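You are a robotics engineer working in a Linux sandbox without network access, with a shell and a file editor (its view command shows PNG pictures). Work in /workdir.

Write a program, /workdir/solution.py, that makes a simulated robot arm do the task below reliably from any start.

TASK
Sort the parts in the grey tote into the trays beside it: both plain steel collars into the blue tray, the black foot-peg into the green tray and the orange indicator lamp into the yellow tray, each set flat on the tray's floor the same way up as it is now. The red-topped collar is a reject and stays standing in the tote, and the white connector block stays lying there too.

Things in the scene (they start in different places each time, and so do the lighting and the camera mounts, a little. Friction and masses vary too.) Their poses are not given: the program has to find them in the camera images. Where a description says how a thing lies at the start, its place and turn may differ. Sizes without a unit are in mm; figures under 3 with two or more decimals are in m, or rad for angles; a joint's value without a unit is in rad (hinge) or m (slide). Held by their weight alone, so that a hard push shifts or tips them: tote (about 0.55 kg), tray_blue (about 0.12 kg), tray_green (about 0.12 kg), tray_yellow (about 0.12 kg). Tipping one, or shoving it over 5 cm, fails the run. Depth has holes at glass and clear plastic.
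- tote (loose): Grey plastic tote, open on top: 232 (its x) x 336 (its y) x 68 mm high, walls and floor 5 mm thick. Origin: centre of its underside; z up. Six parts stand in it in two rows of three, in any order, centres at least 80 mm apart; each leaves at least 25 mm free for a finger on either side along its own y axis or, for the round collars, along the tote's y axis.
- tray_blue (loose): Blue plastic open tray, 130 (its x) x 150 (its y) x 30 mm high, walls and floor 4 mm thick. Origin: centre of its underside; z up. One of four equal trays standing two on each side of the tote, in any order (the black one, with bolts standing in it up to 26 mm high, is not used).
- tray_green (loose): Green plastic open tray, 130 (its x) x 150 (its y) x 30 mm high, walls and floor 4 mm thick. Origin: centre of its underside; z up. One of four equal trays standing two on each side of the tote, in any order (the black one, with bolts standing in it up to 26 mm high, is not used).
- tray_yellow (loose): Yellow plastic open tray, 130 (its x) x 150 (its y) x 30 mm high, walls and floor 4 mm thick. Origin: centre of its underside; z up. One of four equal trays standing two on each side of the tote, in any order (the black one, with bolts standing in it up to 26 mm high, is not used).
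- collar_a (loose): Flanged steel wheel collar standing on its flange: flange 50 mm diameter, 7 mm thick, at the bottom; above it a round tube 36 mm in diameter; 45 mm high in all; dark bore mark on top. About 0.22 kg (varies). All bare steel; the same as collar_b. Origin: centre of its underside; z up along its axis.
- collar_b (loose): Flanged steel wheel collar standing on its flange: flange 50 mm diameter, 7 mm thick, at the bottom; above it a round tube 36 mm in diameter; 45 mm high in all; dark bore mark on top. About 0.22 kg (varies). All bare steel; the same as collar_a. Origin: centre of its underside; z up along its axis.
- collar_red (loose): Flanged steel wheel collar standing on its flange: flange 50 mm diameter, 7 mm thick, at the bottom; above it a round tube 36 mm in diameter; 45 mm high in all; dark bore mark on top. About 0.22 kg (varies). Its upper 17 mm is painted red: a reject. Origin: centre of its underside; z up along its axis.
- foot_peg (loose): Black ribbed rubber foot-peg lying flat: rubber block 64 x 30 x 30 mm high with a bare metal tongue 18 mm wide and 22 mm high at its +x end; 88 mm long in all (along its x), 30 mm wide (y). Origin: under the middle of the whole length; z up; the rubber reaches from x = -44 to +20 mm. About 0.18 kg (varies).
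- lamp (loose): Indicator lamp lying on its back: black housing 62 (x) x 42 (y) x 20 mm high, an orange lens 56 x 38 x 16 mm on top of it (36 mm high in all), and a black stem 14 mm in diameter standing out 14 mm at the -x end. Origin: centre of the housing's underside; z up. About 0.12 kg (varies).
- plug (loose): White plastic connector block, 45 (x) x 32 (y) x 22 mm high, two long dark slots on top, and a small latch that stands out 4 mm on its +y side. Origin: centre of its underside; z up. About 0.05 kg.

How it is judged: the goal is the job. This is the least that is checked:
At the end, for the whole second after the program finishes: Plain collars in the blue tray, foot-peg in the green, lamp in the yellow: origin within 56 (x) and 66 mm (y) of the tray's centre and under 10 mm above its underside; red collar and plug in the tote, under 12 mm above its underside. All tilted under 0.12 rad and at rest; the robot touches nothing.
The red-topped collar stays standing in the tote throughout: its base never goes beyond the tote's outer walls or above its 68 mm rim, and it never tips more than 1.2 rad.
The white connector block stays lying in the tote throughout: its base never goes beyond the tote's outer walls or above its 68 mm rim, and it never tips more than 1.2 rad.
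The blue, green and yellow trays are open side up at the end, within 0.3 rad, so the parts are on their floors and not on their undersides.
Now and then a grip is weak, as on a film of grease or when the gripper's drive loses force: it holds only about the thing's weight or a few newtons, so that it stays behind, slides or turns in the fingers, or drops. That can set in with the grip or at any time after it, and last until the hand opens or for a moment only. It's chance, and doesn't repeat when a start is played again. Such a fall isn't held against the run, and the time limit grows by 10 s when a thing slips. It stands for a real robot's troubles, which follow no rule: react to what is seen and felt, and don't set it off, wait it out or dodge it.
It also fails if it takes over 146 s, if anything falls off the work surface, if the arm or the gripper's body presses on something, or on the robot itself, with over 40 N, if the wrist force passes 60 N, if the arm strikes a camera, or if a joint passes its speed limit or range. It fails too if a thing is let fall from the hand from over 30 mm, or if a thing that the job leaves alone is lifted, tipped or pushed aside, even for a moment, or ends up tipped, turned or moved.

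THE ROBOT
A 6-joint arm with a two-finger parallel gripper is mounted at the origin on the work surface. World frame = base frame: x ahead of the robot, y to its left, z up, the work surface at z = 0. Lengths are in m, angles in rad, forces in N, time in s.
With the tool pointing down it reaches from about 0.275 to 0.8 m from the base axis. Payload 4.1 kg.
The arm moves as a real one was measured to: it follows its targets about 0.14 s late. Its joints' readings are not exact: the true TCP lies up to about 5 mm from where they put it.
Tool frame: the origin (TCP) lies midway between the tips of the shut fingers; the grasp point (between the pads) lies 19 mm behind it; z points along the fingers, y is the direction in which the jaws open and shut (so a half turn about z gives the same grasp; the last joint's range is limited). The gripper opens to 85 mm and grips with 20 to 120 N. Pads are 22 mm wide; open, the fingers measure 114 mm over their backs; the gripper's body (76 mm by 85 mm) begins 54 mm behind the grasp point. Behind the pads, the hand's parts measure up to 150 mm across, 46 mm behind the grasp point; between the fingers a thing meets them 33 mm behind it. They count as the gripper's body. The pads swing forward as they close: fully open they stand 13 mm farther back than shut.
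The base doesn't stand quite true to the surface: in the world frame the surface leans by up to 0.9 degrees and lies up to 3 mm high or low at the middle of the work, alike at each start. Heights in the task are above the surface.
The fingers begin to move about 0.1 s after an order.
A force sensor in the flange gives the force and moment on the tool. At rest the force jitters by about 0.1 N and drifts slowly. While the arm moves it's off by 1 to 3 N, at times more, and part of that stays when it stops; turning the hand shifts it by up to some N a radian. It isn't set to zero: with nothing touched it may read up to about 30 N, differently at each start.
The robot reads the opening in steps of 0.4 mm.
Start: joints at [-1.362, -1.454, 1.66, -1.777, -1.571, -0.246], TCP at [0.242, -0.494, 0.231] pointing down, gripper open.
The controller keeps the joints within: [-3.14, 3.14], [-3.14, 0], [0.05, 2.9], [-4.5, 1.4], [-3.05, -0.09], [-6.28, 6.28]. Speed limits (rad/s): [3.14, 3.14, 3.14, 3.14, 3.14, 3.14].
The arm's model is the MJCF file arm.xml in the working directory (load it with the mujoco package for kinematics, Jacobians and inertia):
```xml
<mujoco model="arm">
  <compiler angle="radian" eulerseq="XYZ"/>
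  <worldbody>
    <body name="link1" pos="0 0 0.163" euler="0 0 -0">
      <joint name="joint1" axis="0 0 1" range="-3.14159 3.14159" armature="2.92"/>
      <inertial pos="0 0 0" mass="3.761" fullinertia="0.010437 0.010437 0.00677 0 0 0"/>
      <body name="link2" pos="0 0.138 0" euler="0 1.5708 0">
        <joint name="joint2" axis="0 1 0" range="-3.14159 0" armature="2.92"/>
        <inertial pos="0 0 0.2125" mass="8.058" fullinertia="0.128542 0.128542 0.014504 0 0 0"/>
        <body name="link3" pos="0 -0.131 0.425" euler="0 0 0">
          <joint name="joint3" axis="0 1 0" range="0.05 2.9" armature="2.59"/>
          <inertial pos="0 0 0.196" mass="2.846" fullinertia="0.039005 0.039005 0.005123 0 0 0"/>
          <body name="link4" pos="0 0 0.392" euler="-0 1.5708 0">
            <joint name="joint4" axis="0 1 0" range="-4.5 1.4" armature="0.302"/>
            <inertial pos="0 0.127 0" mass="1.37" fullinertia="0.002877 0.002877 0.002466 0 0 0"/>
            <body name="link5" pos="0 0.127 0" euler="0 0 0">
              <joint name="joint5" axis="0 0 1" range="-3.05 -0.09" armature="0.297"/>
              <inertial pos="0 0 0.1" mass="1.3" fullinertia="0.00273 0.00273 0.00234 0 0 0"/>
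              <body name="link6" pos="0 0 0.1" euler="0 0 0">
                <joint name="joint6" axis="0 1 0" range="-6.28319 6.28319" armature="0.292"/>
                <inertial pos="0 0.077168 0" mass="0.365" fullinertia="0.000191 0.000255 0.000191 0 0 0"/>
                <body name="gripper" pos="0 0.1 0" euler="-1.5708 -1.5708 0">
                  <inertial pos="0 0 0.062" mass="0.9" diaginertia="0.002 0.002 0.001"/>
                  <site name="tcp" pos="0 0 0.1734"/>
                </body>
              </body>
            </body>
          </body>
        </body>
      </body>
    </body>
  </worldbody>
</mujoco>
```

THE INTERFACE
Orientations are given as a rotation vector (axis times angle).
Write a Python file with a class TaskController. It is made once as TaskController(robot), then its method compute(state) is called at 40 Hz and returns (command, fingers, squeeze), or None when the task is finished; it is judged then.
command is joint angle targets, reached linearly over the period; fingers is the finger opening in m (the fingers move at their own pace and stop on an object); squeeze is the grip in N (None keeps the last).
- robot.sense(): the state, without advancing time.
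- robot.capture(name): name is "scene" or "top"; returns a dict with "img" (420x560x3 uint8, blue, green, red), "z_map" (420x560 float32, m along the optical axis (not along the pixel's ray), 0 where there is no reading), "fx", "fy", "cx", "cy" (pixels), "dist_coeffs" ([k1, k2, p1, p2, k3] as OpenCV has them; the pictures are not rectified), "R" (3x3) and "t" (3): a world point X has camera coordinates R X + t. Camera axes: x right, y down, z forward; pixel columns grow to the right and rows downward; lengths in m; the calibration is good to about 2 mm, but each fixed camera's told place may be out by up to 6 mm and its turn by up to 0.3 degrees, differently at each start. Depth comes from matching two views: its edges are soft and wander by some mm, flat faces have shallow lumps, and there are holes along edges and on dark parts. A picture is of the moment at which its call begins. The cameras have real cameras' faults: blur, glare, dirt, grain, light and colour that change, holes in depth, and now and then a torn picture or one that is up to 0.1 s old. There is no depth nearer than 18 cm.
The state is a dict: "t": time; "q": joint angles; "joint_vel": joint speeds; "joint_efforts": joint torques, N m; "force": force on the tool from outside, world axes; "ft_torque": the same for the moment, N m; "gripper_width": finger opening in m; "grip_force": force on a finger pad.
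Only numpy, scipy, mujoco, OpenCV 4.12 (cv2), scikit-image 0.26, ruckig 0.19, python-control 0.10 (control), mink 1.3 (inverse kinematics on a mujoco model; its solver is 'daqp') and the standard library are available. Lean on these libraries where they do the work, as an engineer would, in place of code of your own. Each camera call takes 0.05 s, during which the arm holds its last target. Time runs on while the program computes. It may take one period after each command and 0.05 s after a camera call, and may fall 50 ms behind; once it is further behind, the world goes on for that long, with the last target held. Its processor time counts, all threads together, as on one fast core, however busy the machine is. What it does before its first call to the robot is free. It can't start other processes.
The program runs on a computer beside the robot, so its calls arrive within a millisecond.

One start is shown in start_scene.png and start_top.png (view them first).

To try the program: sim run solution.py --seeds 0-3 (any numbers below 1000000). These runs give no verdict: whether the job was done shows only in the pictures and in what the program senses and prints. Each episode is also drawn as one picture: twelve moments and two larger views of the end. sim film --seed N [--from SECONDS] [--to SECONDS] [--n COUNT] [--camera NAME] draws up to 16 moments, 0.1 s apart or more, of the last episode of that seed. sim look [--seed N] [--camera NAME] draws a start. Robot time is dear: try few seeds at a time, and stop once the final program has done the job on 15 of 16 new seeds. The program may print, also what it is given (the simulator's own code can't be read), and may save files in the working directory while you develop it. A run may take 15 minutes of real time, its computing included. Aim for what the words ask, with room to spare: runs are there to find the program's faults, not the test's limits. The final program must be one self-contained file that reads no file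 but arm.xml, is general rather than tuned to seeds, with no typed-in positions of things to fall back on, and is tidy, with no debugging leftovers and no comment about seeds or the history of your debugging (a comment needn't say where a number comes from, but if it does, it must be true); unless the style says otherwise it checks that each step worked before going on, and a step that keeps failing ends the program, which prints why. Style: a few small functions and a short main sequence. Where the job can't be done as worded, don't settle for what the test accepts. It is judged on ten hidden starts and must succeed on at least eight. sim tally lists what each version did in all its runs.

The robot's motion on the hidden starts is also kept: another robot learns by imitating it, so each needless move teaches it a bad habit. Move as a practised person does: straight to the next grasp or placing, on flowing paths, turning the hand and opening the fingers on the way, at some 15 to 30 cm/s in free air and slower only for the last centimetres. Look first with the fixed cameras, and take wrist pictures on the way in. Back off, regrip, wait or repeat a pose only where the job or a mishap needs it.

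View /workdir/start_scene.png

View /workdir/start_top.png

```bash
cd /workdir; ls -la; sim --help; sim run --help; sim look --help; nproc
```

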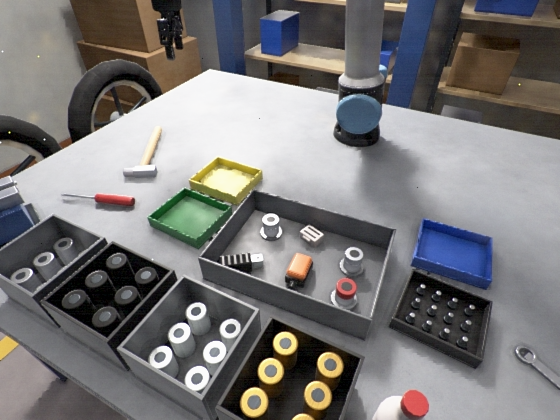

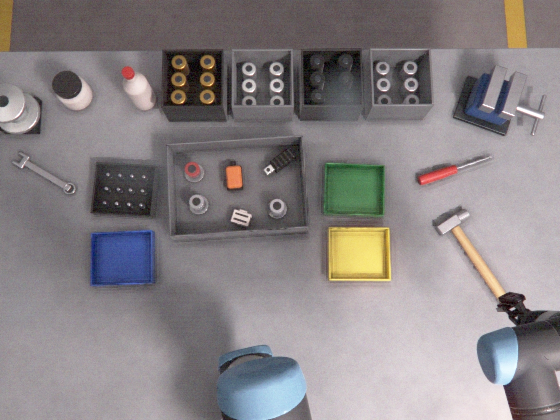

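```text
total 764
drwxr-xr-x  3 agent agent   4096 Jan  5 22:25 .
drwxr-xr-x 23 root  root    4096 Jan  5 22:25 ..
-rw-r--r--  1 agent agent   1908 Jan  1  1970 arm.xml
drwxr-xr-x  2 agent agent   4096 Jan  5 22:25 pics
-rw-r--r--  1 agent agent 361395 Jan  1  1970 start_scene.png
-rw-r--r--  1 agent agent 397341 Jan  1  1970 start_top.png
usage: sim [-h] {run,look,film,tally} ...

positional arguments:
  {run,look,film,tally}

options:
  -h, --help            show this help message and exit
usage: sim run [-h] [--seeds SEEDS] [--film] program

positional arguments:
  program

options:
  -h, --help     show this help message and exit
  --seeds SEEDS
  --film
usage: sim look [-h] [--seed SEED] [--camera CAMERA]

options:
  -h, --help       show this help message and exit
  --seed SEED
  --camera CAMERA
4
```

```bash
cd /workdir; mkdir -p data; cat > grab.py <<'E'
import pickle, os, time, numpy as np
class TaskController:
    def __init__(s, robot): s.r=robot
    def compute(s, st):
        d={'state':st,'top':[s.r.capture('top') for _ in range(6)],'scene':[s.r.capture('scene') for _ in range(6)]}
        n='data/%d.pkl'%(abs(d['top'][0]['t'][0])*1e9)
        pickle.dump(d,open(n,'wb')); print(n, st)
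        for k in('top','scene'): print({a:b for a,b in d[k][0].items() if a not in('img','z_map')})
        return None
E
time sim run grab.py --seeds 0-7; ls data pics; sim look --camera wrist
```

```text
seed 0: ran (1.9 s)
  peaks (forces smoothed over 0.04 s; joint_speed as a share of its limit): {'wrist_N': 0.01, 'joint_speed': 0.0}
  printed:
    data/24383405.pkl {'t': 0.0, 'q': array([-1.36212 , -1.453512,  1.660032, -1.777296, -1.5708  , -0.246144]), 'joint_vel': array([ 5.63414037e-04, -9.00577709e-04, -1.82287148e-03, -8.79084668e-04,
           -2.36241715e-03,  3.21532880e-06]), 'joint_efforts': array([ 4.20845180e-01, -2.79043548e+01, -2.27094422e+01, -2.53150954e+00,
            2.31832543e-02,  1.36618012e-03]), 'force': array([  7.69557475,  14.44528073, -24.17379744]), 'ft_torque': array([ 0.46109612, -0.0317235 ,  0.1285285 ]), 'grip_force': 0.0, 'gripper_width': 0.08523800000000001}
    {'fx': 533.1374999999999, 'fy': 533.1374999999999, 'cx': 277.3125, 'cy': 218.6, 'dist_coeffs': array([0.0073, 0.    , 0.    , 0.    , 0.    ]), 'R': array([[-0.00726451, -0.99996132,  0.00495814],
           [-0.98867019,  0.0064389 , -0.14996597],
           [ 0.14992824, -0.00599139, -0.98867873]]), 't': array([-0.02438341,  0.5050232 ,  1.2581857 ])}
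    {'fx': 341.8625, 'fy': 341.38124999999997, 'cx': 283.56, 'cy': 212.11625, 'dist_coeffs': array([-0.05513,  0.06234, -0.00062,  0.00087, -0.02063]), 'R': array([[-0.44049201,  0.8976919 ,  0.01077225],
           [ 0.62066385,  0.31318174, -0.71881401],
           [-0.64864719, -0.30994588, -0.69511897]]), 't': array([ 0.22778966, -0.27880254,  1.15020839])}
seed 1: ran (1.9 s)
  peaks (forces smoothed over 0.04 s; joint_speed as a share of its limit): {'wrist_N': 0.01, 'joint_speed': 0.0}
  printed:
    data/4154514.pkl {'t': 0.0, 'q': array([-1.362096, -1.453488,  1.660008, -1.777308, -1.5708  , -0.246096]), 'joint_vel': array([-7.22545549e-04,  5.93411410e-06, -1.54859847e-03, -1.82529422e-04,
            1.21600698e-03,  1.62580101e-03]), 'joint_efforts': array([ 4.21604418e-01, -2.79089459e+01, -2.27077094e+01, -2.53098959e+00,
            2.70521593e-02,  3.22610421e-03]), 'force': array([  2.05565701, -14.01752566,  -6.24018919]), 'ft_torque': array([0.03984474, 0.0101858 , 0.00044918]), 'grip_force': 0.0, 'gripper_width': 0.08523800000000001}
    {'fx': 533.1374999999999, 'fy': 533.1374999999999, 'cx': 277.3125, 'cy': 218.6, 'dist_coeffs': array([0.0073, 0.    , 0.    , 0.    , 0.    ]), 'R': array([[-2.02622708e-02, -9.99794671e-01,  2.35665137e-04],
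           [-9.87494864e-01,  1.99761366e-02, -1.56380457e-01],
           [ 1.56343640e-01, -3.40134129e-03, -9.87696865e-01]]), 't': array([-0.00415451,  0.49876327,  1.27947848])}
    {'fx': 341.8625, 'fy': 341.38124999999997, 'cx': 283.56, 'cy': 212.11625, 'dist_coeffs': array([-0.05513,  0.06234, -0.00062,  0.00087, -0.02063]), 'R': array([[-0.39386128,  0.91913306,  0.00822842],
           [ 0.62284476,  0.27345968, -0.73299673],
           [-0.67597167, -0.283574  , -0.6801824 ]]), 't': array([ 0.1998697 , -0.28517049,  1.13288742])}
seed 2: ran (1.9 s)
  peaks (forces smoothed over 0.04 s; joint_speed as a share of its limit): {'wrist_N': 0.01, 'joint_speed': 0.0}
  printed:
    data/34553580.pkl {'t': 0.0, 'q': array([-1.362072, -1.453488,  1.66002 , -1.777296, -1.570812, -0.246072]), 'joint_vel': array([-0.00095444, -0.00115511,  0.00122193,  0.00056581,  0.00031494,
           -0.00136416]), 'joint_efforts': array([ 4.20857758e-01, -2.79120321e+01, -2.27095790e+01, -2.53157933e+00,
            2.35009433e-02, -2.55628151e-03]), 'force': array([ -0.57846814,  -5.13895031, -20.81087803]), 'ft_torque': array([ 0.14813329, -0.30399613,  0.07190771]), 'grip_force': 0.0, 'gripper_width': 0.08523800000000001}
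    {'fx': 533.1374999999999, 'fy': 533.1374999999999, 'cx': 277.3125, 'cy': 218.6, 'dist_coeffs': array([0.0073, 0.    , 0.    , 0.    , 0.    ]), 'R': array([[ 0.01237695, -0.99953608,  0.02782871],
           [-0.98813956, -0.01648644, -0.1526709 ],
           [ 0.15305887, -0.02560905, -0.9878852 ]]), 't': array([-0.03455358,  0.50613588,  1.28573653])}
    {'fx': 341.8625, 'fy': 341.38124999999997, 'cx': 283.56, 'cy': 212.11625, 'dist_coeffs': array([-0.05513,  0.06234, -0.00062,  0.00087, -0.02063]), 'R': array([[-0.44435647,  0.8957416 , -0.01393974],
           [ 0.61430475,  0.29334265, -0.73251605],
           [-0.65205598, -0.33406149, -0.68060703]]), 't': array([ 0.24823329, -0.28426536,  1.15484419])}
seed 3: ran (1.9 s)
  peaks (forces smoothed over 0.04 s; joint_speed as a share of its limit): {'wrist_N': 0.01, 'joint_speed': 0.0}
  printed:
    data/13733950.pkl {'t': 0.0, 'q': array([-1.362084, -1.453488,  1.659996, -1.777296, -1.570764, -0.246096]), 'joint_vel': array([-0.00126069,  0.00060726,  0.00024289,  0.00093599, -0.00117921,
           -0.00092746]), 'joint_efforts': array([ 4.17927410e-01, -2.79172172e+01, -2.27103678e+01, -2.52765139e+00,
            2.51530993e-02, -5.36368393e-04]), 'force': array([6.89317101, 0.14882764, 0.98856541]), 'ft_torque': array([-0.01135399, -0.08872821,  0.06035631]), 'grip_force': 0.0, 'gripper_width': 0.08523800000000001}
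    {'fx': 533.1374999999999, 'fy': 533.1374999999999, 'cx': 277.3125, 'cy': 218.6, 'dist_coeffs': array([0.0073, 0.    , 0.    , 0.    , 0.    ]), 'R': array([[ 0.02315057, -0.99972968, -0.00214695],
           [-0.99164814, -0.02269077, -0.126961  ],
           [ 0.12687796,  0.00506823, -0.99190539]]), 't': array([-0.01373395,  0.48597234,  1.29575618])}
    {'fx': 341.8625, 'fy': 341.38124999999997, 'cx': 283.56, 'cy': 212.11625, 'dist_coeffs': array([-0.05513,  0.06234, -0.00062,  0.00087, -0.02063]), 'R': array([[-0.42897445,  0.90331004, -0.00344954],
           [ 0.62229047,  0.29274822, -0.7259842 ],
           [-0.65477897, -0.31357529, -0.68770273]]), 't': array([ 0.2394411 , -0.28955017,  1.1529212 ])}
seed 4: ran (1.9 s)
  peaks (forces smoothed over 0.04 s; joint_speed as a share of its limit): {'wrist_N': 0.01, 'joint_speed': 0.0}
  printed:
    data/11720209.pkl {'t': 0.0, 'q': array([-1.362096, -1.453488,  1.660008, -1.777284, -1.570788, -0.246096]), 'joint_vel': array([-0.00056974,  0.00011848, -0.00048956, -0.0009352 , -0.00167015,
            0.00044556]), 'joint_efforts': array([ 4.20247170e-01, -2.79147486e+01, -2.27103835e+01, -2.53019091e+00,
            2.03698192e-02, -1.95019215e-03]), 'force': array([-17.35576484,  -1.61220063,  -5.1575446 ]), 'ft_torque': array([-0.0756473 ,  0.47545725,  0.1165769 ]), 'grip_force': 0.0, 'gripper_width': 0.08523800000000001}
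    {'fx': 533.1374999999999, 'fy': 533.1374999999999, 'cx': 277.3125, 'cy': 218.6, 'dist_coeffs': array([0.0073, 0.    , 0.    , 0.    , 0.    ]), 'R': array([[ 0.01294494, -0.99986042, -0.01056266],
           [-0.98703747, -0.01108753, -0.16010654],
           [ 0.15996707,  0.01249831, -0.98704322]]), 't': array([-0.01172021,  0.50589165,  1.27850431])}
    {'fx': 341.8625, 'fy': 341.38124999999997, 'cx': 283.56, 'cy': 212.11625, 'dist_coeffs': array([-0.05513,  0.06234, -0.00062,  0.00087, -0.02063]), 'R': array([[-0.41101097,  0.91161953, -0.00445097],
           [ 0.60740518,  0.27020614, -0.74702583],
           [-0.67980066, -0.30973935, -0.66478011]]), 't': array([ 0.19532032, -0.26134205,  1.17013315])}
seed 5: ran (1.9 s)
  peaks (forces smoothed over 0.04 s; joint_speed as a share of its limit): {'wrist_N': 0.01, 'joint_speed': 0.0}
  printed:
    data/17594664.pkl {'t': 0.0, 'q': array([-1.362084, -1.453512,  1.660008, -1.777332, -1.570788, -0.24612 ]), 'joint_vel': array([ 1.38812709e-04,  1.64070666e-03, -8.67223350e-04, -1.76489459e-03,
           -2.38716147e-04, -2.60231467e-05]), 'joint_efforts': array([ 4.20593484e-01, -2.79211655e+01, -2.27138903e+01, -2.52857720e+00,
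            1.94301280e-02,  1.59572135e-03]), 'force': array([  3.16177943, -16.93822669,  -3.36392726]), 'ft_torque': array([-1.16960736, -0.1300395 , -0.45166031]), 'grip_force': 0.0, 'gripper_width': 0.08523800000000001}
    {'fx': 533.1374999999999, 'fy': 533.1374999999999, 'cx': 277.3125, 'cy': 218.6, 'dist_coeffs': array([0.0073, 0.    , 0.    , 0.    , 0.    ]), 'R': array([[-0.01578526, -0.99971508,  0.01790468],
           [-0.98923817,  0.01300976, -0.14573468],
           [ 0.14546022, -0.02001245, -0.98916168]]), 't': array([-0.01759466,  0.49474915,  1.27266126])}
    {'fx': 341.8625, 'fy': 341.38124999999997, 'cx': 283.56, 'cy': 212.11625, 'dist_coeffs': array([-0.05513,  0.06234, -0.00062,  0.00087, -0.02063]), 'R': array([[-0.45298439,  0.89132674,  0.01848742],
           [ 0.60660486,  0.32334886, -0.72627547],
           [-0.65332663, -0.3177769 , -0.68715512]]), 't': array([ 0.25207315, -0.27125188,  1.14336832])}
seed 6: ran (1.9 s)
  peaks (forces smoothed over 0.04 s; joint_speed as a share of its limit): {'wrist_N': 0.01, 'joint_speed': 0.0}
  printed:
    data/34399326.pkl {'t': 0.0, 'q': array([-1.36212 , -1.453512,  1.660008, -1.777308, -1.570824, -0.246084]), 'joint_vel': array([-0.00137179,  0.00128142,  0.00017638, -0.00108203, -0.0014076 ,
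            0.0005843 ]), 'joint_efforts': array([ 4.19158464e-01, -2.79151181e+01, -2.27098107e+01, -2.52690989e+00,
            2.68516747e-02,  1.53129205e-03]), 'force': array([-7.39771035, 19.33275045,  2.12351282]), 'ft_torque': array([ 0.58952555,  0.28765231, -0.61218802]), 'grip_force': 0.0, 'gripper_width': 0.08523800000000001}
    {'fx': 533.1374999999999, 'fy': 533.1374999999999, 'cx': 277.3125, 'cy': 218.6, 'dist_coeffs': array([0.0073, 0.    , 0.    , 0.    , 0.    ]), 'R': array([[ 0.01045082, -0.99993372,  0.00483118],
           [-0.99068496, -0.01100993, -0.13572798],
           [ 0.13577218, -0.0033677 , -0.99073436]]), 't': array([-0.03439933,  0.508549  ,  1.27596339])}
    {'fx': 341.8625, 'fy': 341.38124999999997, 'cx': 283.56, 'cy': 212.11625, 'dist_coeffs': array([-0.05513,  0.06234, -0.00062,  0.00087, -0.02063]), 'R': array([[-0.41391219,  0.91030098,  0.00536866],
           [ 0.63078621,  0.29105953, -0.71930042],
           [-0.65634248, -0.29434074, -0.6946784 ]]), 't': array([ 0.20857525, -0.28752934,  1.1481862 ])}
seed 7: ran (1.9 s)
  peaks (forces smoothed over 0.04 s; joint_speed as a share of its limit): {'wrist_N': 0.01, 'joint_speed': 0.0}
  printed:
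    data/17457581.pkl {'t': 0.0, 'q': array([-1.362108, -1.453488,  1.659996, -1.777332, -1.570788, -0.24612 ]), 'joint_vel': array([-1.10804190e-03, -2.51630814e-04,  1.37639388e-04,  6.23380350e-05,
            7.30118539e-04, -1.07170725e-03]), 'joint_efforts': array([ 4.20156258e-01, -2.79111707e+01, -2.27126485e+01, -2.52357093e+00,
            2.08182212e-02, -4.90329548e-03]), 'force': array([  4.08468818, -13.55711247,   1.46008853]), 'ft_torque': array([-0.31245104, -0.11351021, -0.14854129]), 'grip_force': 0.0, 'gripper_width': 0.08523800000000001}
    {'fx': 533.1374999999999, 'fy': 533.1374999999999, 'cx': 277.3125, 'cy': 218.6, 'dist_coeffs': array([0.0073, 0.    , 0.    , 0.    , 0.    ]), 'R': array([[ 0.02846354, -0.99956907, -0.00717642],
           [-0.98635527, -0.0269212 , -0.16241471],
           [ 0.16215152,  0.0117014 , -0.98669649]]), 't': array([-0.01745758,  0.50190067,  1.25991032])}
    {'fx': 341.8625, 'fy': 341.38124999999997, 'cx': 283.56, 'cy': 212.11625, 'dist_coeffs': array([-0.05513,  0.06234, -0.00062,  0.00087, -0.02063]), 'R': array([[-0.42405506,  0.90550128, -0.01564382],
           [ 0.6204398 ,  0.27788798, -0.7333708 ],
           [-0.65972097, -0.32069565, -0.67964884]]), 't': array([ 0.23496454, -0.27967169,  1.11879244])}
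8 run
data:
11720209.pkl
13733950.pkl
17457581.pkl
17594664.pkl
24383405.pkl
34399326.pkl
34553580.pkl
4154514.pkl

pics:

real	0m15.627s
user	0m0.026s
sys	0m0.000s
refused: cameras: scene, top
```

```bash
cd /workdir/data; i=0; for n in 24383405 4154514 34553580 13733950 11720209 17594664 34399326 17457581; do mv $n.pkl s$i.pkl; i=$((i+1)); done; cd ..
cat > v1.py <<'E'
import pickle,cv2,numpy as np
D=[pickle.load(open(f'data/s{i}.pkl','rb')) for i in range(8)]
ims=[cv2.resize(d['top'][0]['img'][90:330,50:450],None,fx=2,fy=2,interpolation=cv2.INTER_CUBIC) for d in D]
cv2.imwrite('pics/a.png',np.vstack([np.hstack(ims[i:i+2]) for i in range(0,8,2)]))
def cloud(c):
    v,u=np.mgrid[:420,:560]
    K=np.array([[c['fx'],0,c['cx']],[0,c['fy'],c['cy']],[0,0,1]])
    n=cv2.undistortPoints(np.stack([u,v],-1).reshape(-1,1,2).astype('f'),K,c['dist_coeffs']).reshape(420,560,2)
    P=np.dstack([n,np.ones((420,560))])*c['z_map'][...,None]
    return (P-c['t'])@c['R']
rows=[]
for k,sl in(('top',np.s_[110:310,70:410]),('scene',np.s_[150:350,160:500])):
    c=D[0][k][0];z=cloud(c)[...,2]
    h=cv2.applyColorMap(np.clip((z+.01)/.09*255,0,255).astype('u1'),cv2.COLORMAP_TURBO);h[c['z_map']==0]=0
    rows.append(cv2.resize(np.hstack([c['img'][sl],h[sl]]),None,fx=2.8,fy=2.8,interpolation=cv2.INTER_NEAREST))
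cv2.imwrite('pics/b.png',np.vstack(rows))
for k in('top','scene'):
  Z=np.array([c['z_map'] for c in D[0][k]]);ok=(Z>0).all(0);print(np.median(Z.std(0)[ok]))
E
python3 v1.py
```

View /workdir/pics/a.png

View /workdir/pics/b.png

```text
0.0028308164
0.0019019066
```

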